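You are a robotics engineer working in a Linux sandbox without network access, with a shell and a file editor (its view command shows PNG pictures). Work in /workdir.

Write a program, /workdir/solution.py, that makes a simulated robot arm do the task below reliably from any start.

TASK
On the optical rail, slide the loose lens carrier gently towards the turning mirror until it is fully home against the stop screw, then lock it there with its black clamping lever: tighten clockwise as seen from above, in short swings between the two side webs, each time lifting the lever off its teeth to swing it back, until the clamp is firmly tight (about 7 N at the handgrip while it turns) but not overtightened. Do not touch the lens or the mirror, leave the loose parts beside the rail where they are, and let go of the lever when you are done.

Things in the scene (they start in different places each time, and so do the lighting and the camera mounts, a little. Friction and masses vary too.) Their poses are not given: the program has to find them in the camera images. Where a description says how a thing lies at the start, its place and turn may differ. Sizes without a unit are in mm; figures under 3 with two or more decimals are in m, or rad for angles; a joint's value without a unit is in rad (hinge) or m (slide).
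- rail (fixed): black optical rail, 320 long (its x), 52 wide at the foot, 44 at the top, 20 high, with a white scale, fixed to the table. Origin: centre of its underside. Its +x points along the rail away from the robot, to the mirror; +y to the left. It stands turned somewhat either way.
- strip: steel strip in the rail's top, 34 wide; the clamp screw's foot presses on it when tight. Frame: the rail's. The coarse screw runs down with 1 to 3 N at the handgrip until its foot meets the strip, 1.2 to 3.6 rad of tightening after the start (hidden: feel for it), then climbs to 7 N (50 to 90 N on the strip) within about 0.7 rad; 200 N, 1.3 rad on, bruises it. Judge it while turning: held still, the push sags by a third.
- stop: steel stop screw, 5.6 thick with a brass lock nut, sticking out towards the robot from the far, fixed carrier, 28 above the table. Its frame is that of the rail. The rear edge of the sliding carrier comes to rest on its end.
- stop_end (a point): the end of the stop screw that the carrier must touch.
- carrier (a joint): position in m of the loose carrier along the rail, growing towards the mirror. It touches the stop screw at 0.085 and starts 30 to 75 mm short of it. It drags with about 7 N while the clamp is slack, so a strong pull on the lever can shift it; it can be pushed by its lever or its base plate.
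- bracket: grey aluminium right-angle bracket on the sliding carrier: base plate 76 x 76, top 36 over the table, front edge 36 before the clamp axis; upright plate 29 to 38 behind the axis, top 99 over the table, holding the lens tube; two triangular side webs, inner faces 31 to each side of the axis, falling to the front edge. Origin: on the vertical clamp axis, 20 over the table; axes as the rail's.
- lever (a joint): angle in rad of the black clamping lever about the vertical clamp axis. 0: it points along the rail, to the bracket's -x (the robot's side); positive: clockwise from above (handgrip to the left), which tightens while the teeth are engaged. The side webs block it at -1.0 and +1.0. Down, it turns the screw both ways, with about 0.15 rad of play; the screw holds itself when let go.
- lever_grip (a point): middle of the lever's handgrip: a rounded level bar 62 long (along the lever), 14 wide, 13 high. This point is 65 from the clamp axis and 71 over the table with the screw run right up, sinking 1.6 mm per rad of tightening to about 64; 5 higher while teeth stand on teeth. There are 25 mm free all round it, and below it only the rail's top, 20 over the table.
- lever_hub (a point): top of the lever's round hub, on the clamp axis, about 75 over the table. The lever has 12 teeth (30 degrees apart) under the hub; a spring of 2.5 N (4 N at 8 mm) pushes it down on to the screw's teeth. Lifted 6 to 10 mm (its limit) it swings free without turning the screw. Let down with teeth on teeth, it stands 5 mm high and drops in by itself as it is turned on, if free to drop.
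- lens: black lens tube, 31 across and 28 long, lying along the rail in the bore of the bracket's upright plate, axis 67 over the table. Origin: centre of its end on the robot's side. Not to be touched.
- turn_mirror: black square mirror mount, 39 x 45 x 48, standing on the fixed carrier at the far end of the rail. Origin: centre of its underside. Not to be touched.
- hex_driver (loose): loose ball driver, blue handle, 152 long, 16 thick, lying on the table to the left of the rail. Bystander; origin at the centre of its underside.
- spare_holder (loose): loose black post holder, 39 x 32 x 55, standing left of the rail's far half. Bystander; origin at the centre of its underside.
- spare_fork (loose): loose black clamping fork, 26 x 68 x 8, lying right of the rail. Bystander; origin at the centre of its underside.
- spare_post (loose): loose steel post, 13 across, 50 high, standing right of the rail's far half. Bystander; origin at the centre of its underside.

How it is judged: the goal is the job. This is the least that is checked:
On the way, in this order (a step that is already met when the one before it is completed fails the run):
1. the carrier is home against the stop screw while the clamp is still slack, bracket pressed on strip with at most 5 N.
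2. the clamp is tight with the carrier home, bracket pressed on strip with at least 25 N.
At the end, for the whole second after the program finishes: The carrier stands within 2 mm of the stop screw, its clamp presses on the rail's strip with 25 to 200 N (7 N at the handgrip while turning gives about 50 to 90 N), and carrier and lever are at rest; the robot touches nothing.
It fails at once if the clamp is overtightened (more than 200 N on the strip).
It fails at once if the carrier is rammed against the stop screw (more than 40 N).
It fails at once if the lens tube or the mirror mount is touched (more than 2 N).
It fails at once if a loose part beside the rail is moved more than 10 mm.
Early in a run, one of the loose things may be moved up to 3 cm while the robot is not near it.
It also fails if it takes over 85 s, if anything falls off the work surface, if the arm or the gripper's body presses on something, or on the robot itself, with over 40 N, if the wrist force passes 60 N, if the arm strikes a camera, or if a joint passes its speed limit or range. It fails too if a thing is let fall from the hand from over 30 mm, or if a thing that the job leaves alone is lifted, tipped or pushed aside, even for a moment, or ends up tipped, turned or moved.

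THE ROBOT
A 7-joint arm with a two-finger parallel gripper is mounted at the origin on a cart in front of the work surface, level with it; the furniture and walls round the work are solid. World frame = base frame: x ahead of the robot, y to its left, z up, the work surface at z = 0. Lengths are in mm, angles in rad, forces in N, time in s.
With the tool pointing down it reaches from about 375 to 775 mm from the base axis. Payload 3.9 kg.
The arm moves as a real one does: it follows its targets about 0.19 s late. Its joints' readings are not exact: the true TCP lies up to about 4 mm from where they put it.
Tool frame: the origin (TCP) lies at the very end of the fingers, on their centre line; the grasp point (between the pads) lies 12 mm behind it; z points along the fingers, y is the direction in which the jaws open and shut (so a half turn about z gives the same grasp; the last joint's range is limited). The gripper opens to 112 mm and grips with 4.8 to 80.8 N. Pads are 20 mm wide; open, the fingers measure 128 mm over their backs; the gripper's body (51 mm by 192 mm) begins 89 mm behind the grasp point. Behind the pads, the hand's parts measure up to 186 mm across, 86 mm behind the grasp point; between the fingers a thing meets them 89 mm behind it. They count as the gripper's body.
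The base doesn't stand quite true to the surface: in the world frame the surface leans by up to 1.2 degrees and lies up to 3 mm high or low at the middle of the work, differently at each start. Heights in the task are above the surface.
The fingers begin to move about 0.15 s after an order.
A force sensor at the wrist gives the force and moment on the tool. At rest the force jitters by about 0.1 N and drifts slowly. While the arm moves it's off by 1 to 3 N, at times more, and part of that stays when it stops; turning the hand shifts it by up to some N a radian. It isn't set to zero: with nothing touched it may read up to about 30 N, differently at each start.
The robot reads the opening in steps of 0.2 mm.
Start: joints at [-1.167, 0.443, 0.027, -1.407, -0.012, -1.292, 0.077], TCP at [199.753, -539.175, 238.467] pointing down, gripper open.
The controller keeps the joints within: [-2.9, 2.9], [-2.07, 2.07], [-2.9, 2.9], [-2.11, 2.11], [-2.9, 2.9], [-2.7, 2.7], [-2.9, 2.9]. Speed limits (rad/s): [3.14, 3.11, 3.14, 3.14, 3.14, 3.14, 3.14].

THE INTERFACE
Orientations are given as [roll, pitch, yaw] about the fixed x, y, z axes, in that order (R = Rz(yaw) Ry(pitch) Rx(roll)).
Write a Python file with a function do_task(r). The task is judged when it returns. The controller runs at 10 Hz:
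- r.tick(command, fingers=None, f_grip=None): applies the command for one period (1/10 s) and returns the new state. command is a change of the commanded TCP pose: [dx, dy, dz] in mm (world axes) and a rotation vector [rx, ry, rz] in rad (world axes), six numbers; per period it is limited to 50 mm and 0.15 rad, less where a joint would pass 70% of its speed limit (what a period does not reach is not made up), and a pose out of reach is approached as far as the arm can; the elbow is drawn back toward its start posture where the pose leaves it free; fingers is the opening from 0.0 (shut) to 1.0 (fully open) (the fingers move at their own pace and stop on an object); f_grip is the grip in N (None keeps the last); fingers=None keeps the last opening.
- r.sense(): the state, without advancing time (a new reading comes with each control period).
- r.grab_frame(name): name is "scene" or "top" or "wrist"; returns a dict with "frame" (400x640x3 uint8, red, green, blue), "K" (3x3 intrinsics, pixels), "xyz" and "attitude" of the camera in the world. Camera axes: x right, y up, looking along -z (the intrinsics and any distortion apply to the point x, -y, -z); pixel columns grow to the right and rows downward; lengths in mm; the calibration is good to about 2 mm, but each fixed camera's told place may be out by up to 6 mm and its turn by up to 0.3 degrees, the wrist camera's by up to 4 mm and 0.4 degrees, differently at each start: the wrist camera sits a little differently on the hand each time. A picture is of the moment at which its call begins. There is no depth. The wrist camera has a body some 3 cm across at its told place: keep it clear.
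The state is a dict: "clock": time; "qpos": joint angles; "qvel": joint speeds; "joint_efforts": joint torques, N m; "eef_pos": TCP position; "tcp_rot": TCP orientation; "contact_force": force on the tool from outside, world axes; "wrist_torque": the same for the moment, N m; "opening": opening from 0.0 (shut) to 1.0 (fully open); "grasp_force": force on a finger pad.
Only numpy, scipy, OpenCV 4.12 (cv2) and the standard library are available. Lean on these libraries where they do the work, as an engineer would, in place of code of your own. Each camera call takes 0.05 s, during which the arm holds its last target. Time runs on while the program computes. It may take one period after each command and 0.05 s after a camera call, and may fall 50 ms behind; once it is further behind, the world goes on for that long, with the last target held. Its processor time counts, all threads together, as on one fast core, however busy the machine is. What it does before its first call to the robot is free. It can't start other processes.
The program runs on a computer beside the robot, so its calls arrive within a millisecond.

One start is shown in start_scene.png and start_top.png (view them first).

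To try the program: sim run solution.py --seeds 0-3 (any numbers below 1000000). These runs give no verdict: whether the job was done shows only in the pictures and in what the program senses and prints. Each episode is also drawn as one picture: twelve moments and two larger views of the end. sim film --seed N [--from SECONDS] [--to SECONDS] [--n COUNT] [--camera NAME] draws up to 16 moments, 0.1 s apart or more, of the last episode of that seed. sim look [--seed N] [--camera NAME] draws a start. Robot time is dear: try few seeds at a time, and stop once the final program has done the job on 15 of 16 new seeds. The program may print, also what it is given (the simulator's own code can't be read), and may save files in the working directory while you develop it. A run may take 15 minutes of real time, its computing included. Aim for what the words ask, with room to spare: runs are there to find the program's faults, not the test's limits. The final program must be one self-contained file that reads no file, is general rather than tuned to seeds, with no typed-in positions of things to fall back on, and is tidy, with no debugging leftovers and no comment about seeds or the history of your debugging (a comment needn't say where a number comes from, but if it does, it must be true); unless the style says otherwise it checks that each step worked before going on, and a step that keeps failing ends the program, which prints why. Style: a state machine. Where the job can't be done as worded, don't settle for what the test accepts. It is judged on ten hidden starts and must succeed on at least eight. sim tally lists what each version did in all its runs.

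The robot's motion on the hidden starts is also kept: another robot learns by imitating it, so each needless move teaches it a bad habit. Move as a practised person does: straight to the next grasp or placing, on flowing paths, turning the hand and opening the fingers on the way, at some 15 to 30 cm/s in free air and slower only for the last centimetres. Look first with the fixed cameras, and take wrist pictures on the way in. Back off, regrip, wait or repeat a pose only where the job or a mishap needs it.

View /workdir/start_scene.png

View /workdir/start_top.png

```bash
cd /workdir; ls -la; sim --help; sim run --help; sim look --help; sim film --help; nproc; python3 -c "import scipy, matplotlib; print(scipy.__version__)"
```

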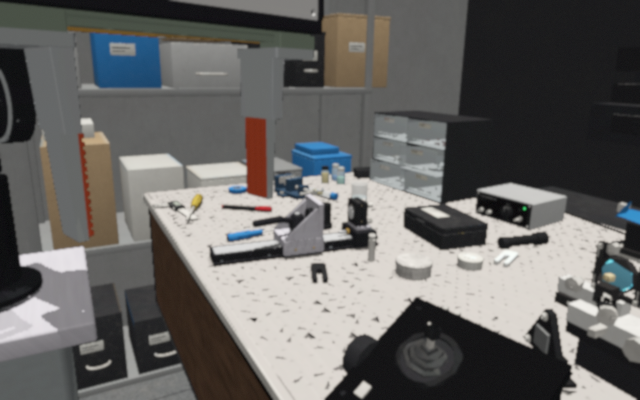

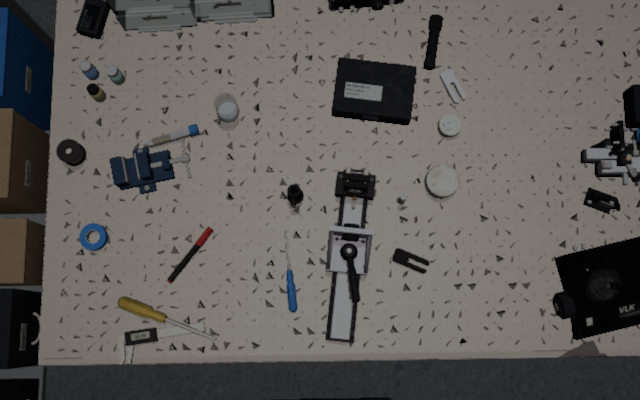

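```text
total 608
drwxr-xr-x  3 agent agent   4096 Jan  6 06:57 .
drwxr-xr-x 23 root  root    4096 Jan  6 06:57 ..
drwxr-xr-x  2 agent agent   4096 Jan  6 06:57 pics
-rw-r--r--  1 agent agent 307038 Jan  1  1970 start_scene.png
-rw-r--r--  1 agent agent 301617 Jan  1  1970 start_top.png
usage: sim [-h] {run,look,film,tally} ...

positional arguments:
  {run,look,film,tally}

options:
  -h, --help            show this help message and exit
usage: sim run [-h] [--seeds SEEDS] [--film] program

positional arguments:
  program

options:
  -h, --help     show this help message and exit
  --seeds SEEDS
  --film
usage: sim look [-h] [--seed SEED] [--camera CAMERA]

options:
  -h, --help       show this help message and exit
  --seed SEED
  --camera CAMERA
usage: sim film [-h] [--seed SEED] [--from START] [--to STOP] [--n N]
                [--camera CAMERA]

options:
  -h, --help       show this help message and exit
  --seed SEED
  --from START
  --to STOP
  --n N
  --camera CAMERA
4
Traceback (most recent call last):
  File "<string>", line 1, in <module>
    import scipy, matplotlib; print(scipy.__version__)
    ^^^^^^^^^^^^^^^^^^^^^^^^
ModuleNotFoundError: No module named 'matplotlib'
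```

```bash
cd /workdir; mkdir -p dev data; cat > dev/cap.py <<'E'
import numpy as np, pickle, time, os
def do_task(r):
    s=r.sense(); print(s)
    d={n:r.grab_frame(n) for n in ("top","scene","wrist")}
    for n in d: print(n,{k:v for k,v in d[n].items() if k!='frame'})
    d['s']=s
    i=len(os.listdir('/workdir/data'))
    pickle.dump(d,open(f'/workdir/data/start_{i}.pkl','wb'))
E
time sim run dev/cap.py --seeds 0-1; ls -R pics data; sim look --seed 2 --camera top
```

```text
seed 0: ran (1.45 s)
  peaks (forces smoothed over 0.04 s; joint_speed as a share of its limit): {'wrist_N': 0.02, 'joint_speed': 0.0}
  printed:
    {'clock': 0.0, 'qpos': array([-1.16711261,  0.44350646,  0.02752177, -1.40802072, -0.01209899,
           -1.29165367,  0.07703585]), 'qvel': array([-0.0032609 , -0.00131668, -0.00253139, -0.00040863,  0.00139596,
            0.0052372 ,  0.00064711]), 'joint_efforts': array([-2.02745187e-01, -4.05741196e+01, -1.51286333e+00,  1.30502864e+01,
           -7.32597656e-01,  2.00960861e-02,  1.89861565e-02]), 'eef_pos': array([ 199.6898724 , -538.80745366,  237.84131845]), 'tcp_rot': array([-3.14151984e+00,  1.43116886e-03, -1.21593767e+00]), 'contact_force': array([  3.54924682,   6.67104997, -11.16440129]), 'wrist_torque': array([ 0.21795731, -0.01568455,  0.05813937]), 'grasp_force': 0.0, 'opening': 1.0000089206066012}
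    top {'K': array([[736.99664832,   0.        , 334.01551324],
           [  0.        , 736.99664832, 200.8876508 ],
           [  0.        ,   0.        ,   1.        ]]), 'xyz': array([ 396.29805184,   -4.93471592, 1381.37601406]), 'attitude': array([ 0.14375485,  0.00900269, -1.56816818])}
    scene {'K': array([[482.44823032,   0.        , 323.75006891],
           [  0.        , 482.44823032, 195.10026023],
           [  0.        ,   0.        ,   1.        ]]), 'xyz': array([ 145.96433267, -829.45930801,  295.19364472]), 'attitude': array([ 1.33927015,  0.03681901, -0.48302371])}
    wrist {'K': array([[356.25871356,   0.        , 312.18298469],
           [  0.        , 356.25871356, 203.06454203],
           [  0.        ,   0.        ,   1.        ]]), 'xyz': array([ 240.98884512, -607.55453771,  428.48328319]), 'attitude': array([-2.58677653e-01, -3.53081099e-05, -2.78658304e+00])}
seed 1: ran (1.45 s)
  peaks (forces smoothed over 0.04 s; joint_speed as a share of its limit): {'wrist_N': 0.15, 'joint_speed': 0.0}
  printed:
    {'clock': 0.0, 'qpos': array([-1.16711381,  0.44353036,  0.02747433, -1.40803595, -0.01209988,
           -1.29159019,  0.0769904 ]), 'qvel': array([-0.00282603, -0.00020009,  0.00347393,  0.00233852,  0.0019213 ,
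            0.00271103,  0.00126502]), 'joint_efforts': array([ 4.81744752e-01, -4.07605828e+01, -1.22879308e+00,  1.78493016e+01,
           -6.58296090e-01,  1.52953848e-02,  1.87332243e-02]), 'eef_pos': array([ 199.66999565, -538.82672124,  237.82408542]), 'tcp_rot': array([-3.14153836e+00,  1.40586328e-03, -1.21593589e+00]), 'contact_force': array([ 0.95182212, -6.46708407, -2.88178901]), 'wrist_torque': array([ 0.01789085, -0.01006113,  0.01267982]), 'grasp_force': 0.0, 'opening': 1.0000089206066012}
    top {'K': array([[736.99664832,   0.        , 334.01551324],
           [  0.        , 736.99664832, 200.8876508 ],
           [  0.        ,   0.        ,   1.        ]]), 'xyz': array([4.18372331e+02, 1.25745053e+00, 1.37666700e+03]), 'attitude': array([ 0.10304319, -0.00581606, -1.58989668])}
    scene {'K': array([[482.44823032,   0.        , 323.75006891],
           [  0.        , 482.44823032, 195.10026023],
           [  0.        ,   0.        ,   1.        ]]), 'xyz': array([ 167.13241297, -807.40195089,  311.6884794 ]), 'attitude': array([ 1.31365604,  0.01687502, -0.49149727])}
    wrist {'K': array([[356.25871356,   0.        , 312.18298469],
           [  0.        , 356.25871356, 203.06454203],
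           [  0.        ,   0.        ,   1.        ]]), 'xyz': array([ 240.96691285, -607.5653662 ,  428.48115783]), 'attitude': array([-2.58669500e-01, -4.86345236e-05, -2.78661890e+00])}
2 run
data:
start_0.pkl
start_1.pkl

pics:
picture: /workdir/pics/look_1.png

real	0m7.400s
user	0m0.035s
sys	0m0.004s
```

```bash
cd /workdir; sed -i 's/; print(s)//; /print(n/d' dev/cap.py; sim run dev/cap.py --seeds 2-11 | grep -c ran; ls data; cat > dev/v.py <<'E'
import pickle,cv2,numpy as np
ims=[];sc=[]
for i in range(12):
    d=pickle.load(open(f'data/start_{i}.pkl','rb'))
    ims.append(cv2.resize(d['top']['frame'][130:390,230:460,::-1],None,fx=2,fy=2,interpolation=cv2.INTER_CUBIC))
    sc.append(cv2.resize(d['scene']['frame'][150:320,170:440,::-1],None,fx=2,fy=2,interpolation=cv2.INTER_CUBIC))
cv2.imwrite('pics/tops.png',np.vstack([np.hstack(ims[i:i+4]) for i in (0,4,8)]))
cv2.imwrite('pics/scs.png',np.vstack([np.hstack(sc[i:i+3]) for i in (0,3,6,9)]))
cv2.imwrite('pics/w.png',d['wrist']['frame'][...,::-1])
E
python3 dev/v.py
```

View /workdir/pics/tops.png

View /workdir/pics/scs.png

View /workdir/pics/w.png

```text
10
start_0.pkl
start_1.pkl
start_10.pkl
start_11.pkl
start_2.pkl
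start_3.pkl
start_4.pkl
start_5.pkl
start_6.pkl
start_7.pkl
start_8.pkl
start_9.pkl
```

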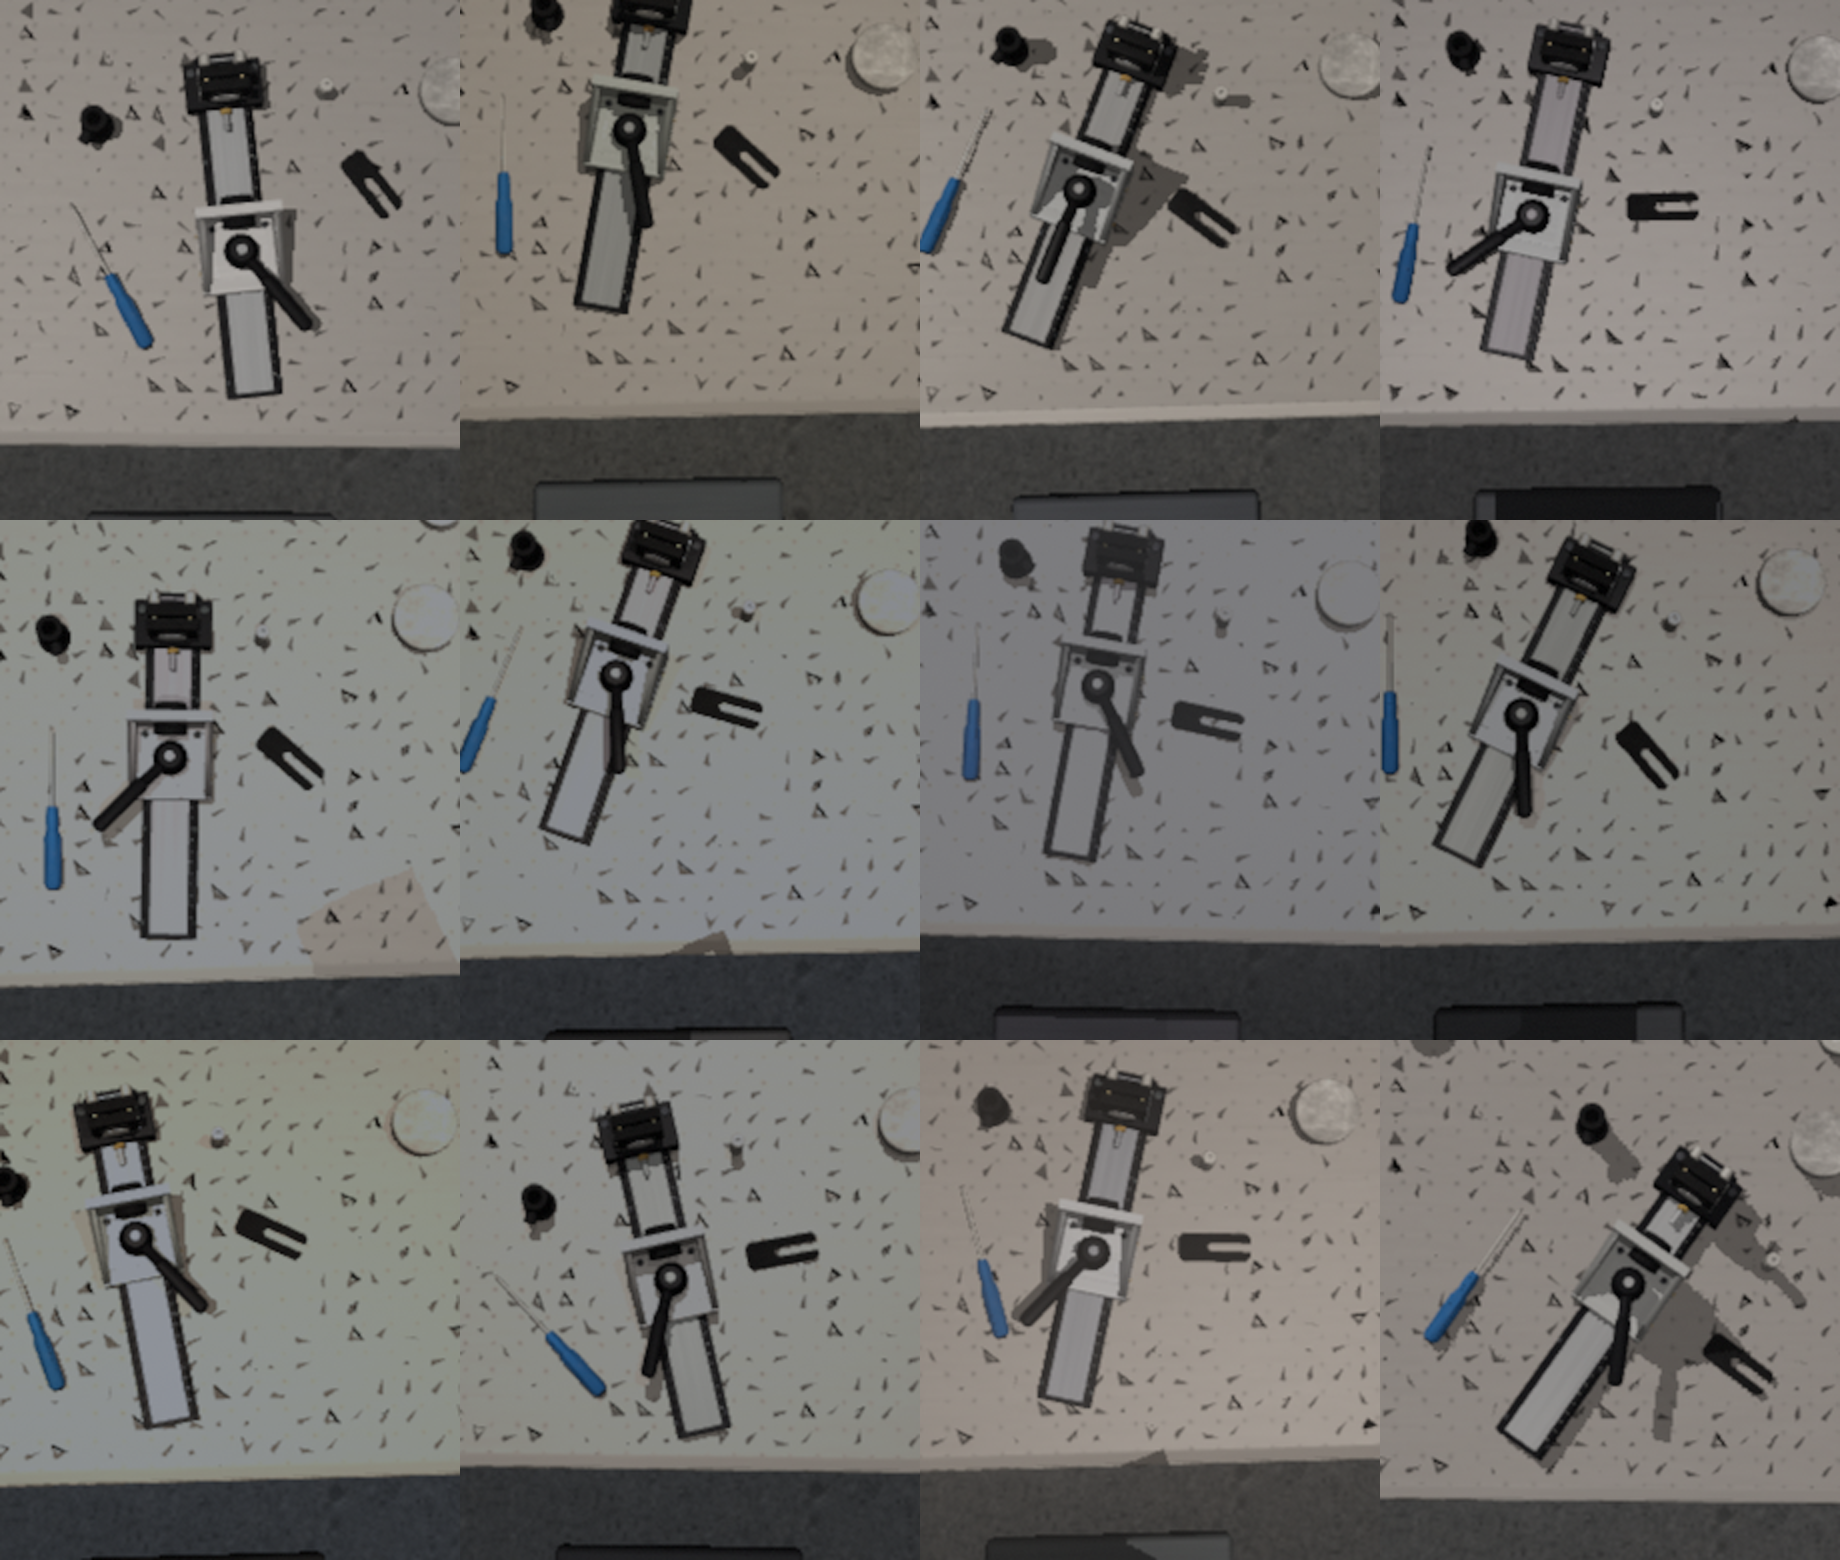

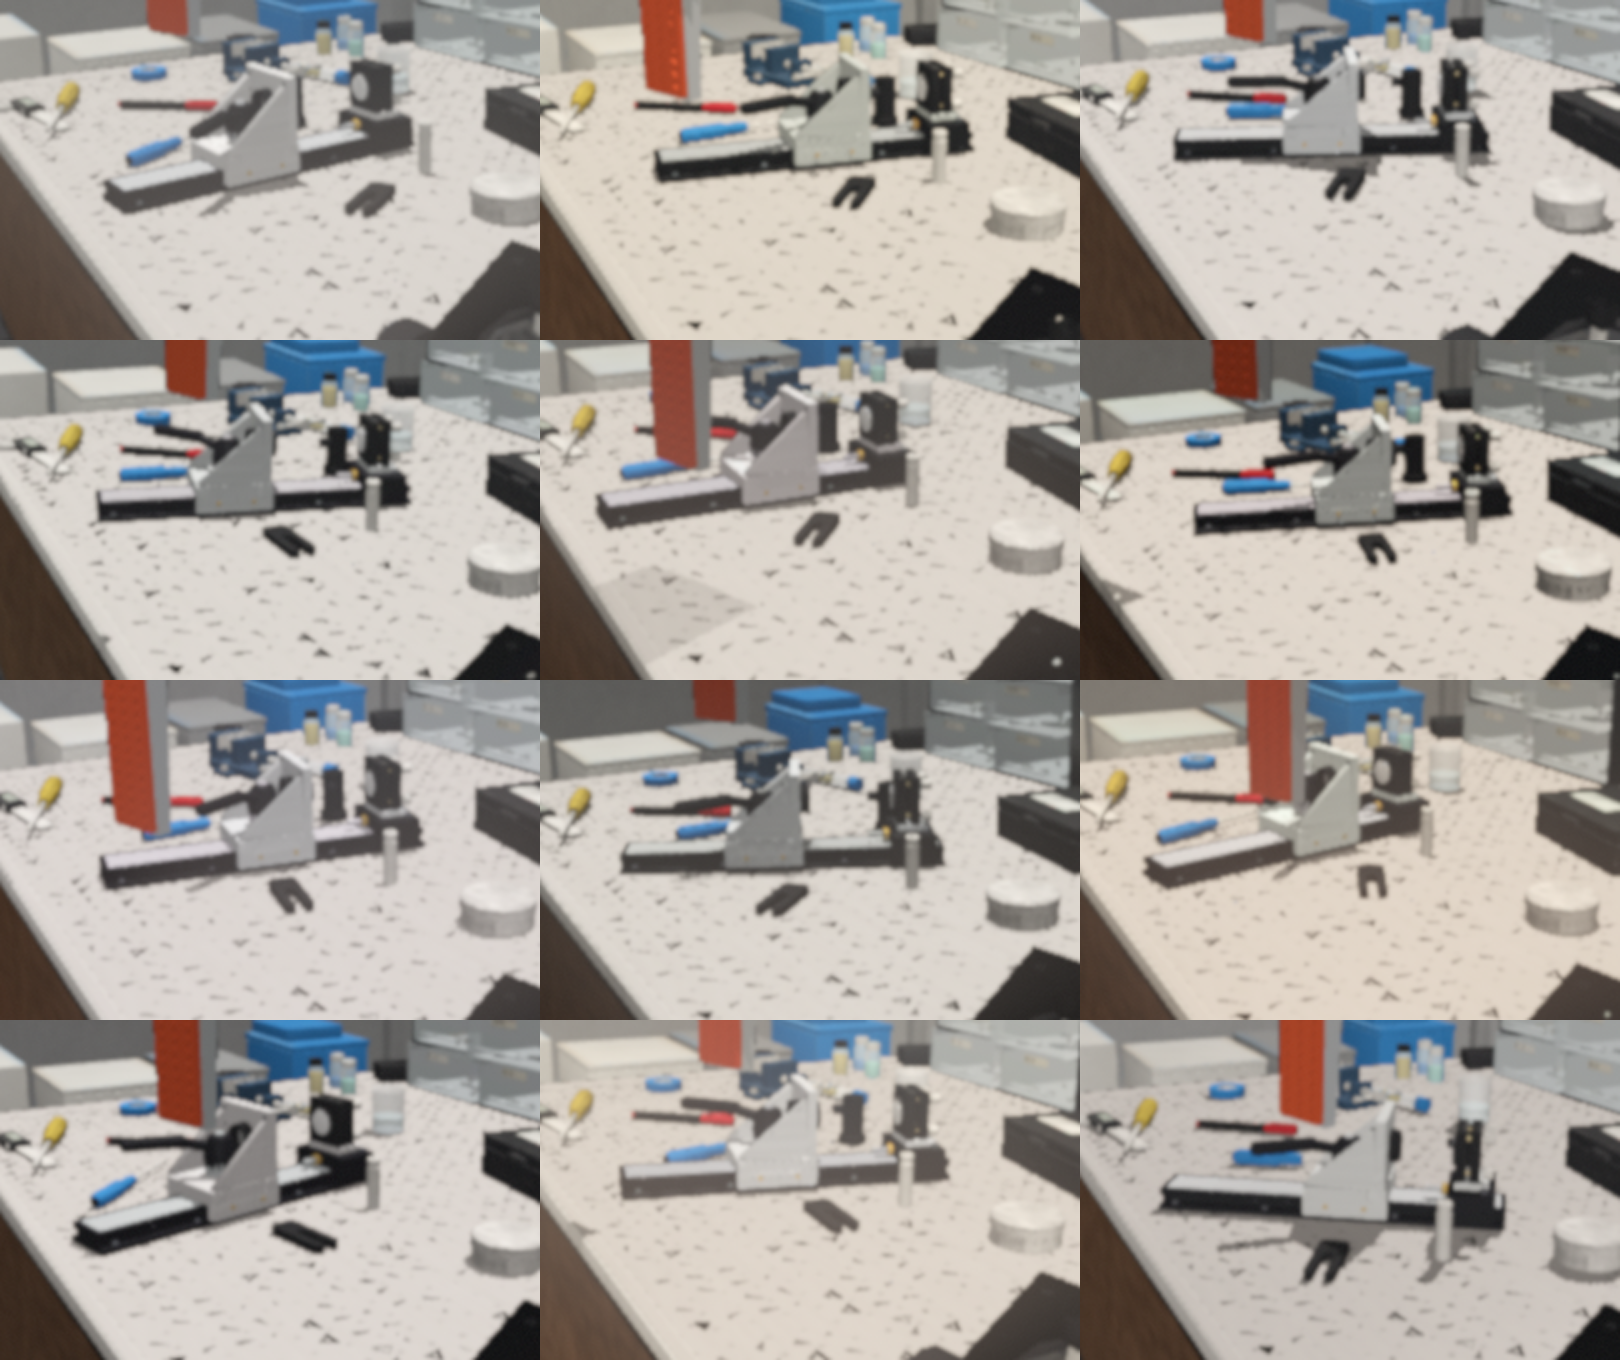

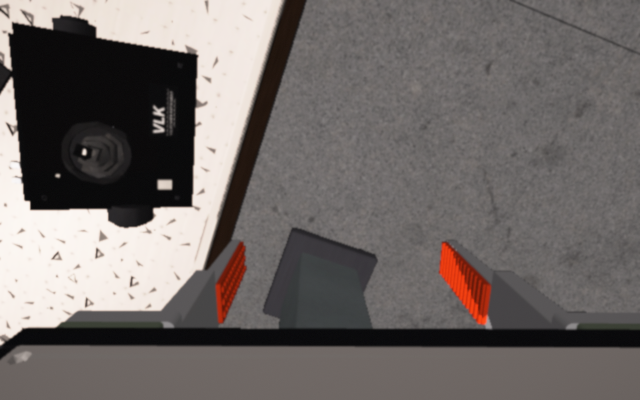

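```bash
cd /workdir; cat > dev/top.py <<'E'
import numpy as np, cv2, pickle, time
from scipy.spatial.transform import Rotation as Rot
def project(cam,P):
    p=(np.asarray(P)-cam['xyz'])@Rot.from_euler('xyz',cam['attitude']).as_matrix()
    K=cam['K']; d=-p[...,2]
    return np.stack([K[0,0]*p[...,0]/d+K[0,2],-K[1,1]*p[...,1]/d+K[1,2]],-1)
def rect(cam,img,o,yaw,z,xs,ys):
    X,Y=np.meshgrid(xs,ys);c,s=np.cos(yaw),np.sin(yaw)
    uv=project(cam,np.stack([o[0]+c*X-s*Y,o[1]+s*X+c*Y,np.full_like(X,z)],-1)).astype(np.float32)
    return cv2.remap(img,uv[...,0],uv[...,1],cv2.INTER_CUBIC,borderMode=cv2.BORDER_REPLICATE)
def lever(cam):
    g=cv2.cvtColor(cam['frame'],cv2.COLOR_RGB2GRAY).astype(np.float32)
    xs=np.arange(250,900,2.);ys=np.arange(-350,350,2.)
    im=rect(cam,g,(0,0),0,73,xs,ys)
    X,Y=np.meshgrid(np.arange(-110,111,2.),np.arange(-110,111,2.));R=np.hypot(X,Y)
    best=[]
    for a in np.arange(-1.8,1.8,.06):
        u=-(X*np.cos(a)+Y*np.sin(a));v=-X*np.sin(a)+Y*np.cos(a)
        dark=((R<13)&(R>6))|((u>10)&(u<94)&(abs(v)<5.5))
        br=(R<3.5)|((R>16)&(R<21)&(u>-8)&(abs(v)>9))|((u>18)&(u<104)&(abs(v)<14)&((abs(v)>8.5)|(u>99)))
        T=br/br.sum()-dark/dark.sum()
        res=cv2.filter2D(im,-1,T.astype(np.float32))
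        _,m,_,l=cv2.minMaxLoc(res);best.append((m,xs[l[0]],ys[l[1]],a))
    return max(best)
if __name__=='__main__':
    out=[]
    for i in range(12):
        cam=pickle.load(open(f'data/start_{i}.pkl','rb'))['top']
        t=time.time();b=lever(cam);print(i,np.round(b,2),time.time()-t)
        out.append(rect(cam,cam['frame'],b[1:3],b[3],73,np.arange(-130,130,.5),np.arange(80,-80,-.5)))
    cv2.imwrite('pics/a.png',np.vstack([np.hstack(out[i:i+3]) for i in (0,3,6,9)])[...,::-1])
E
python3 dev/top.py
```

View /workdir/pics/a.png

```text
0 [101.17 490.   -22.     0.72] 0.35435938835144043
1 [8.084e+01 5.660e+02 2.600e+01 1.200e-01] 0.3585820198059082
2 [ 93.12 536.   220.    -0.66] 0.3349030017852783
3 [101.26 500.    46.    -0.96] 0.3127315044403076
4 [ 97.56 506.    24.    -0.84] 0.2925407886505127
5 [ 89.7 566.   40.    0. ] 0.3096923828125
6 [ 63.64 532.   218.    -0.66] 0.2857472896575928
7 [ 93.78 516.    32.     0.  ] 0.29085373878479004
8 [ 94.84 530.    54.     0.78] 0.304976224899292
9 [ 8.74e+01  4.92e+02  8.00e+00 -2.40e-01] 0.3037846088409424
10 [ 73.42 508.     8.    -0.84] 0.2808670997619629
11 [ 8.299e+01  4.940e+02 -3.600e+01 -1.200e-01] 0.2997145652770996
```

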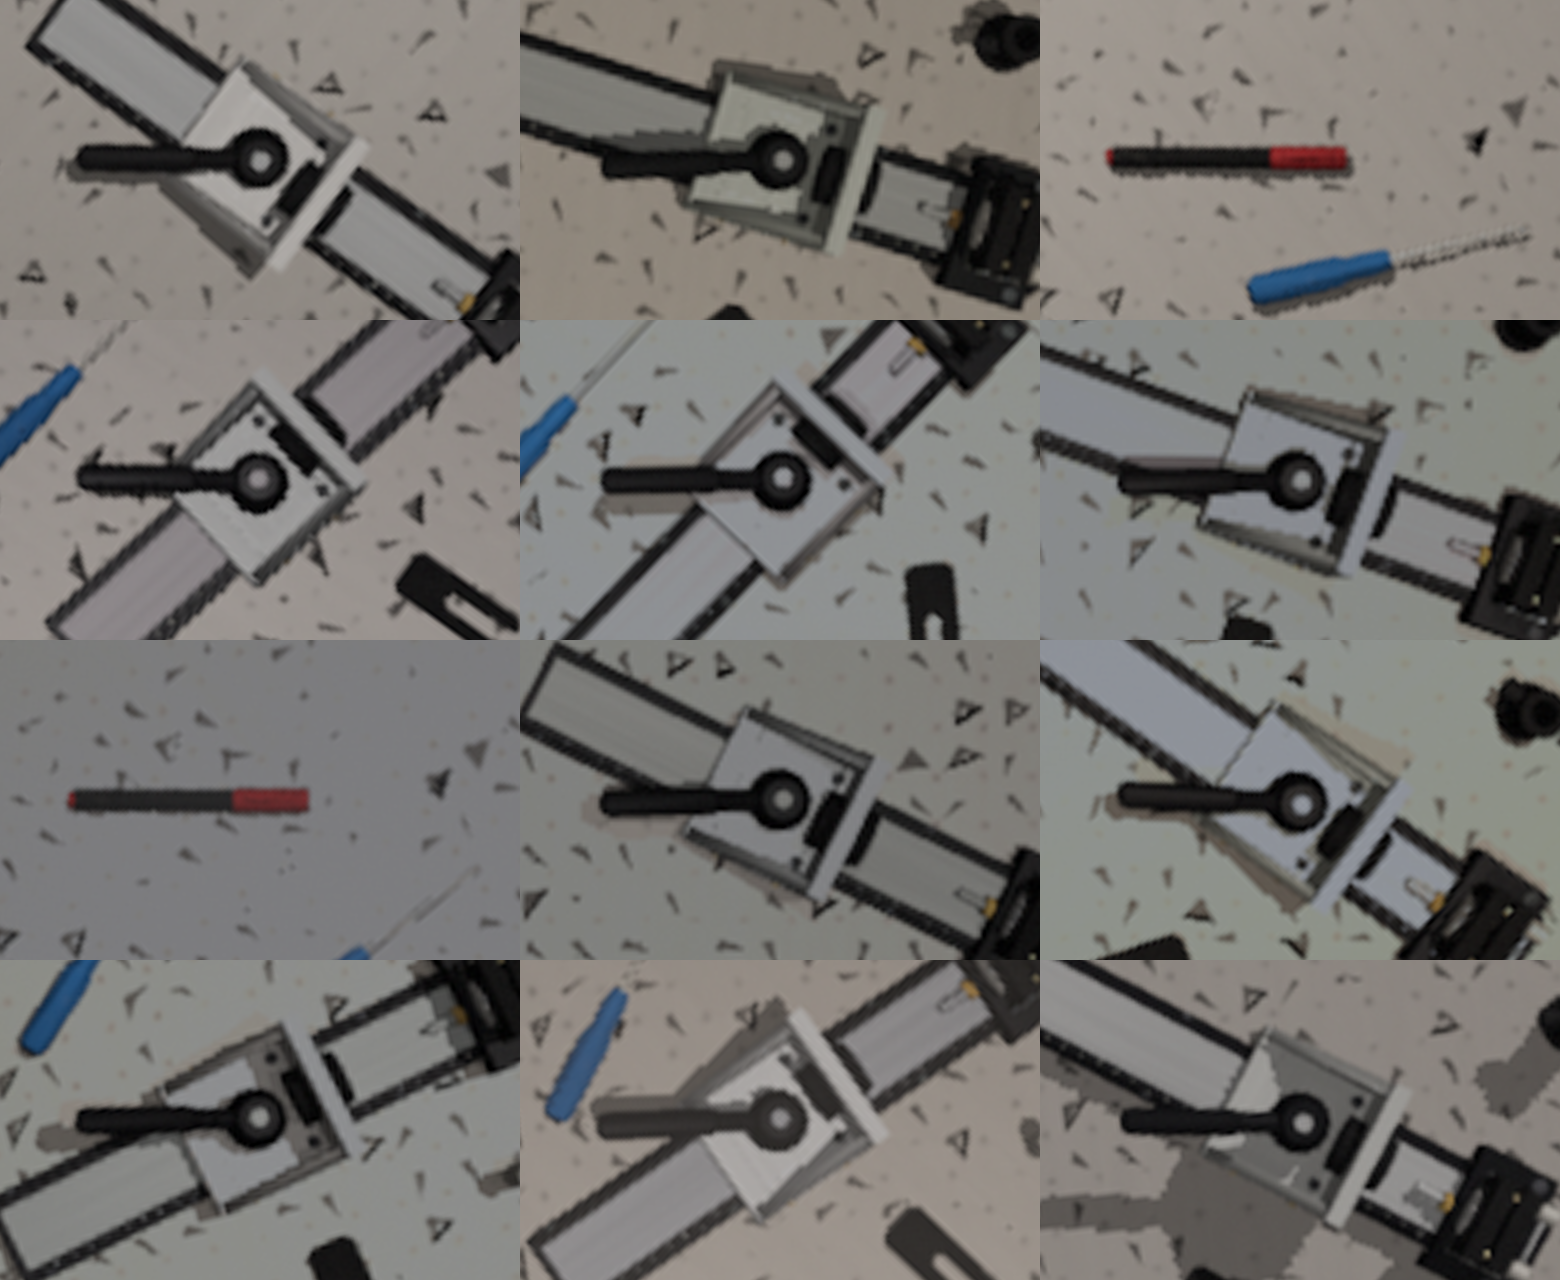

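```bash
cd /workdir; cat > dev/top2.py <<'E'
from top import *
def rail(cam):
    g=np.log(cv2.cvtColor(cam['frame'],cv2.COLOR_RGB2GRAY).astype(np.float32)+20)
    xs=np.arange(200,950,3.);ys=np.arange(-400,400,3.)
    im=rect(cam,g,(0,0),0,20,xs,ys)
    X,Y=np.meshgrid(np.arange(-180,181,3.),np.arange(-180,181,3.))
    best=[]
    for a in np.arange(-1,1,.04):
        u=(X*np.cos(a)+Y*np.sin(a));v=abs(-X*np.sin(a)+Y*np.cos(a))
        near=(u>-160)&(u<-70)
        dark=(near&(v>17)&(v<25))|((u>-161)&(u<-155)&(v<25))|((u>115)&(u<150)&(v<30))
        br=((u>-152)&(u<-70)&(v<15))|(near&(v>28)&(v<36))|((u>-172)&(u<-163)&(v<30))|((u>115)&(u<150)&(v>40)&(v<50))
        T=br/br.sum()-dark/dark.sum()
        res=cv2.filter2D(im,-1,T.astype(np.float32))
        _,m,_,l=cv2.minMaxLoc(res);best.append((m,xs[l[0]],ys[l[1]],a))
    return max(best)
if __name__=='__main__':
    out=[]
    for i in range(12):
        cam=pickle.load(open(f'data/start_{i}.pkl','rb'))['top']
        t=time.time();b=rail(cam);print(i,np.round(b,2),time.time()-t)
        out.append(rect(cam,cam['frame'],b[1:3],b[3],20,np.arange(-200,200,.5),np.arange(60,-60,-.5)))
    cv2.imwrite('pics/a.png',np.vstack([np.hstack(out[i:i+2]) for i in range(0,12,2)])[...,::-1])
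E
python3 dev/top2.py
```

View /workdir/pics/a.png

```text
0 [ 1.08e+00  5.18e+02 -2.20e+01  8.00e-02] 0.19989275932312012
1 [ 1.14e+00  5.63e+02  2.60e+01 -2.00e-01] 0.18721890449523926
2 [ 9.50e-01  5.42e+02  3.50e+01 -4.00e-01] 0.21095585823059082
3 [ 9.9e-01  5.3e+02  4.1e+01 -2.0e-01] 0.20812654495239258
4 [ 1.11e+00  5.06e+02  2.30e+01 -4.00e-02] 0.21228933334350586
5 [ 1.06e+00  5.72e+02  3.80e+01 -3.60e-01] 0.20091629028320312
6 [ 7.40e-01  5.45e+02  1.10e+01 -1.60e-01] 0.1755235195159912
7 [ 1.06e+00  5.36e+02  2.60e+01 -4.40e-01] 0.19612908363342285
8 [1.11e+00 5.21e+02 5.00e+01 1.60e-01] 0.17668533325195312
9 [1.09e+00 5.06e+02 1.40e+01 2.40e-01] 0.1718463897705078
10 [ 7.80e-01  5.27e+02  5.00e+00 -2.40e-01] 0.18439507484436035
11 [  1.11 485.   -31.    -0.6 ] 0.20871329307556152
```

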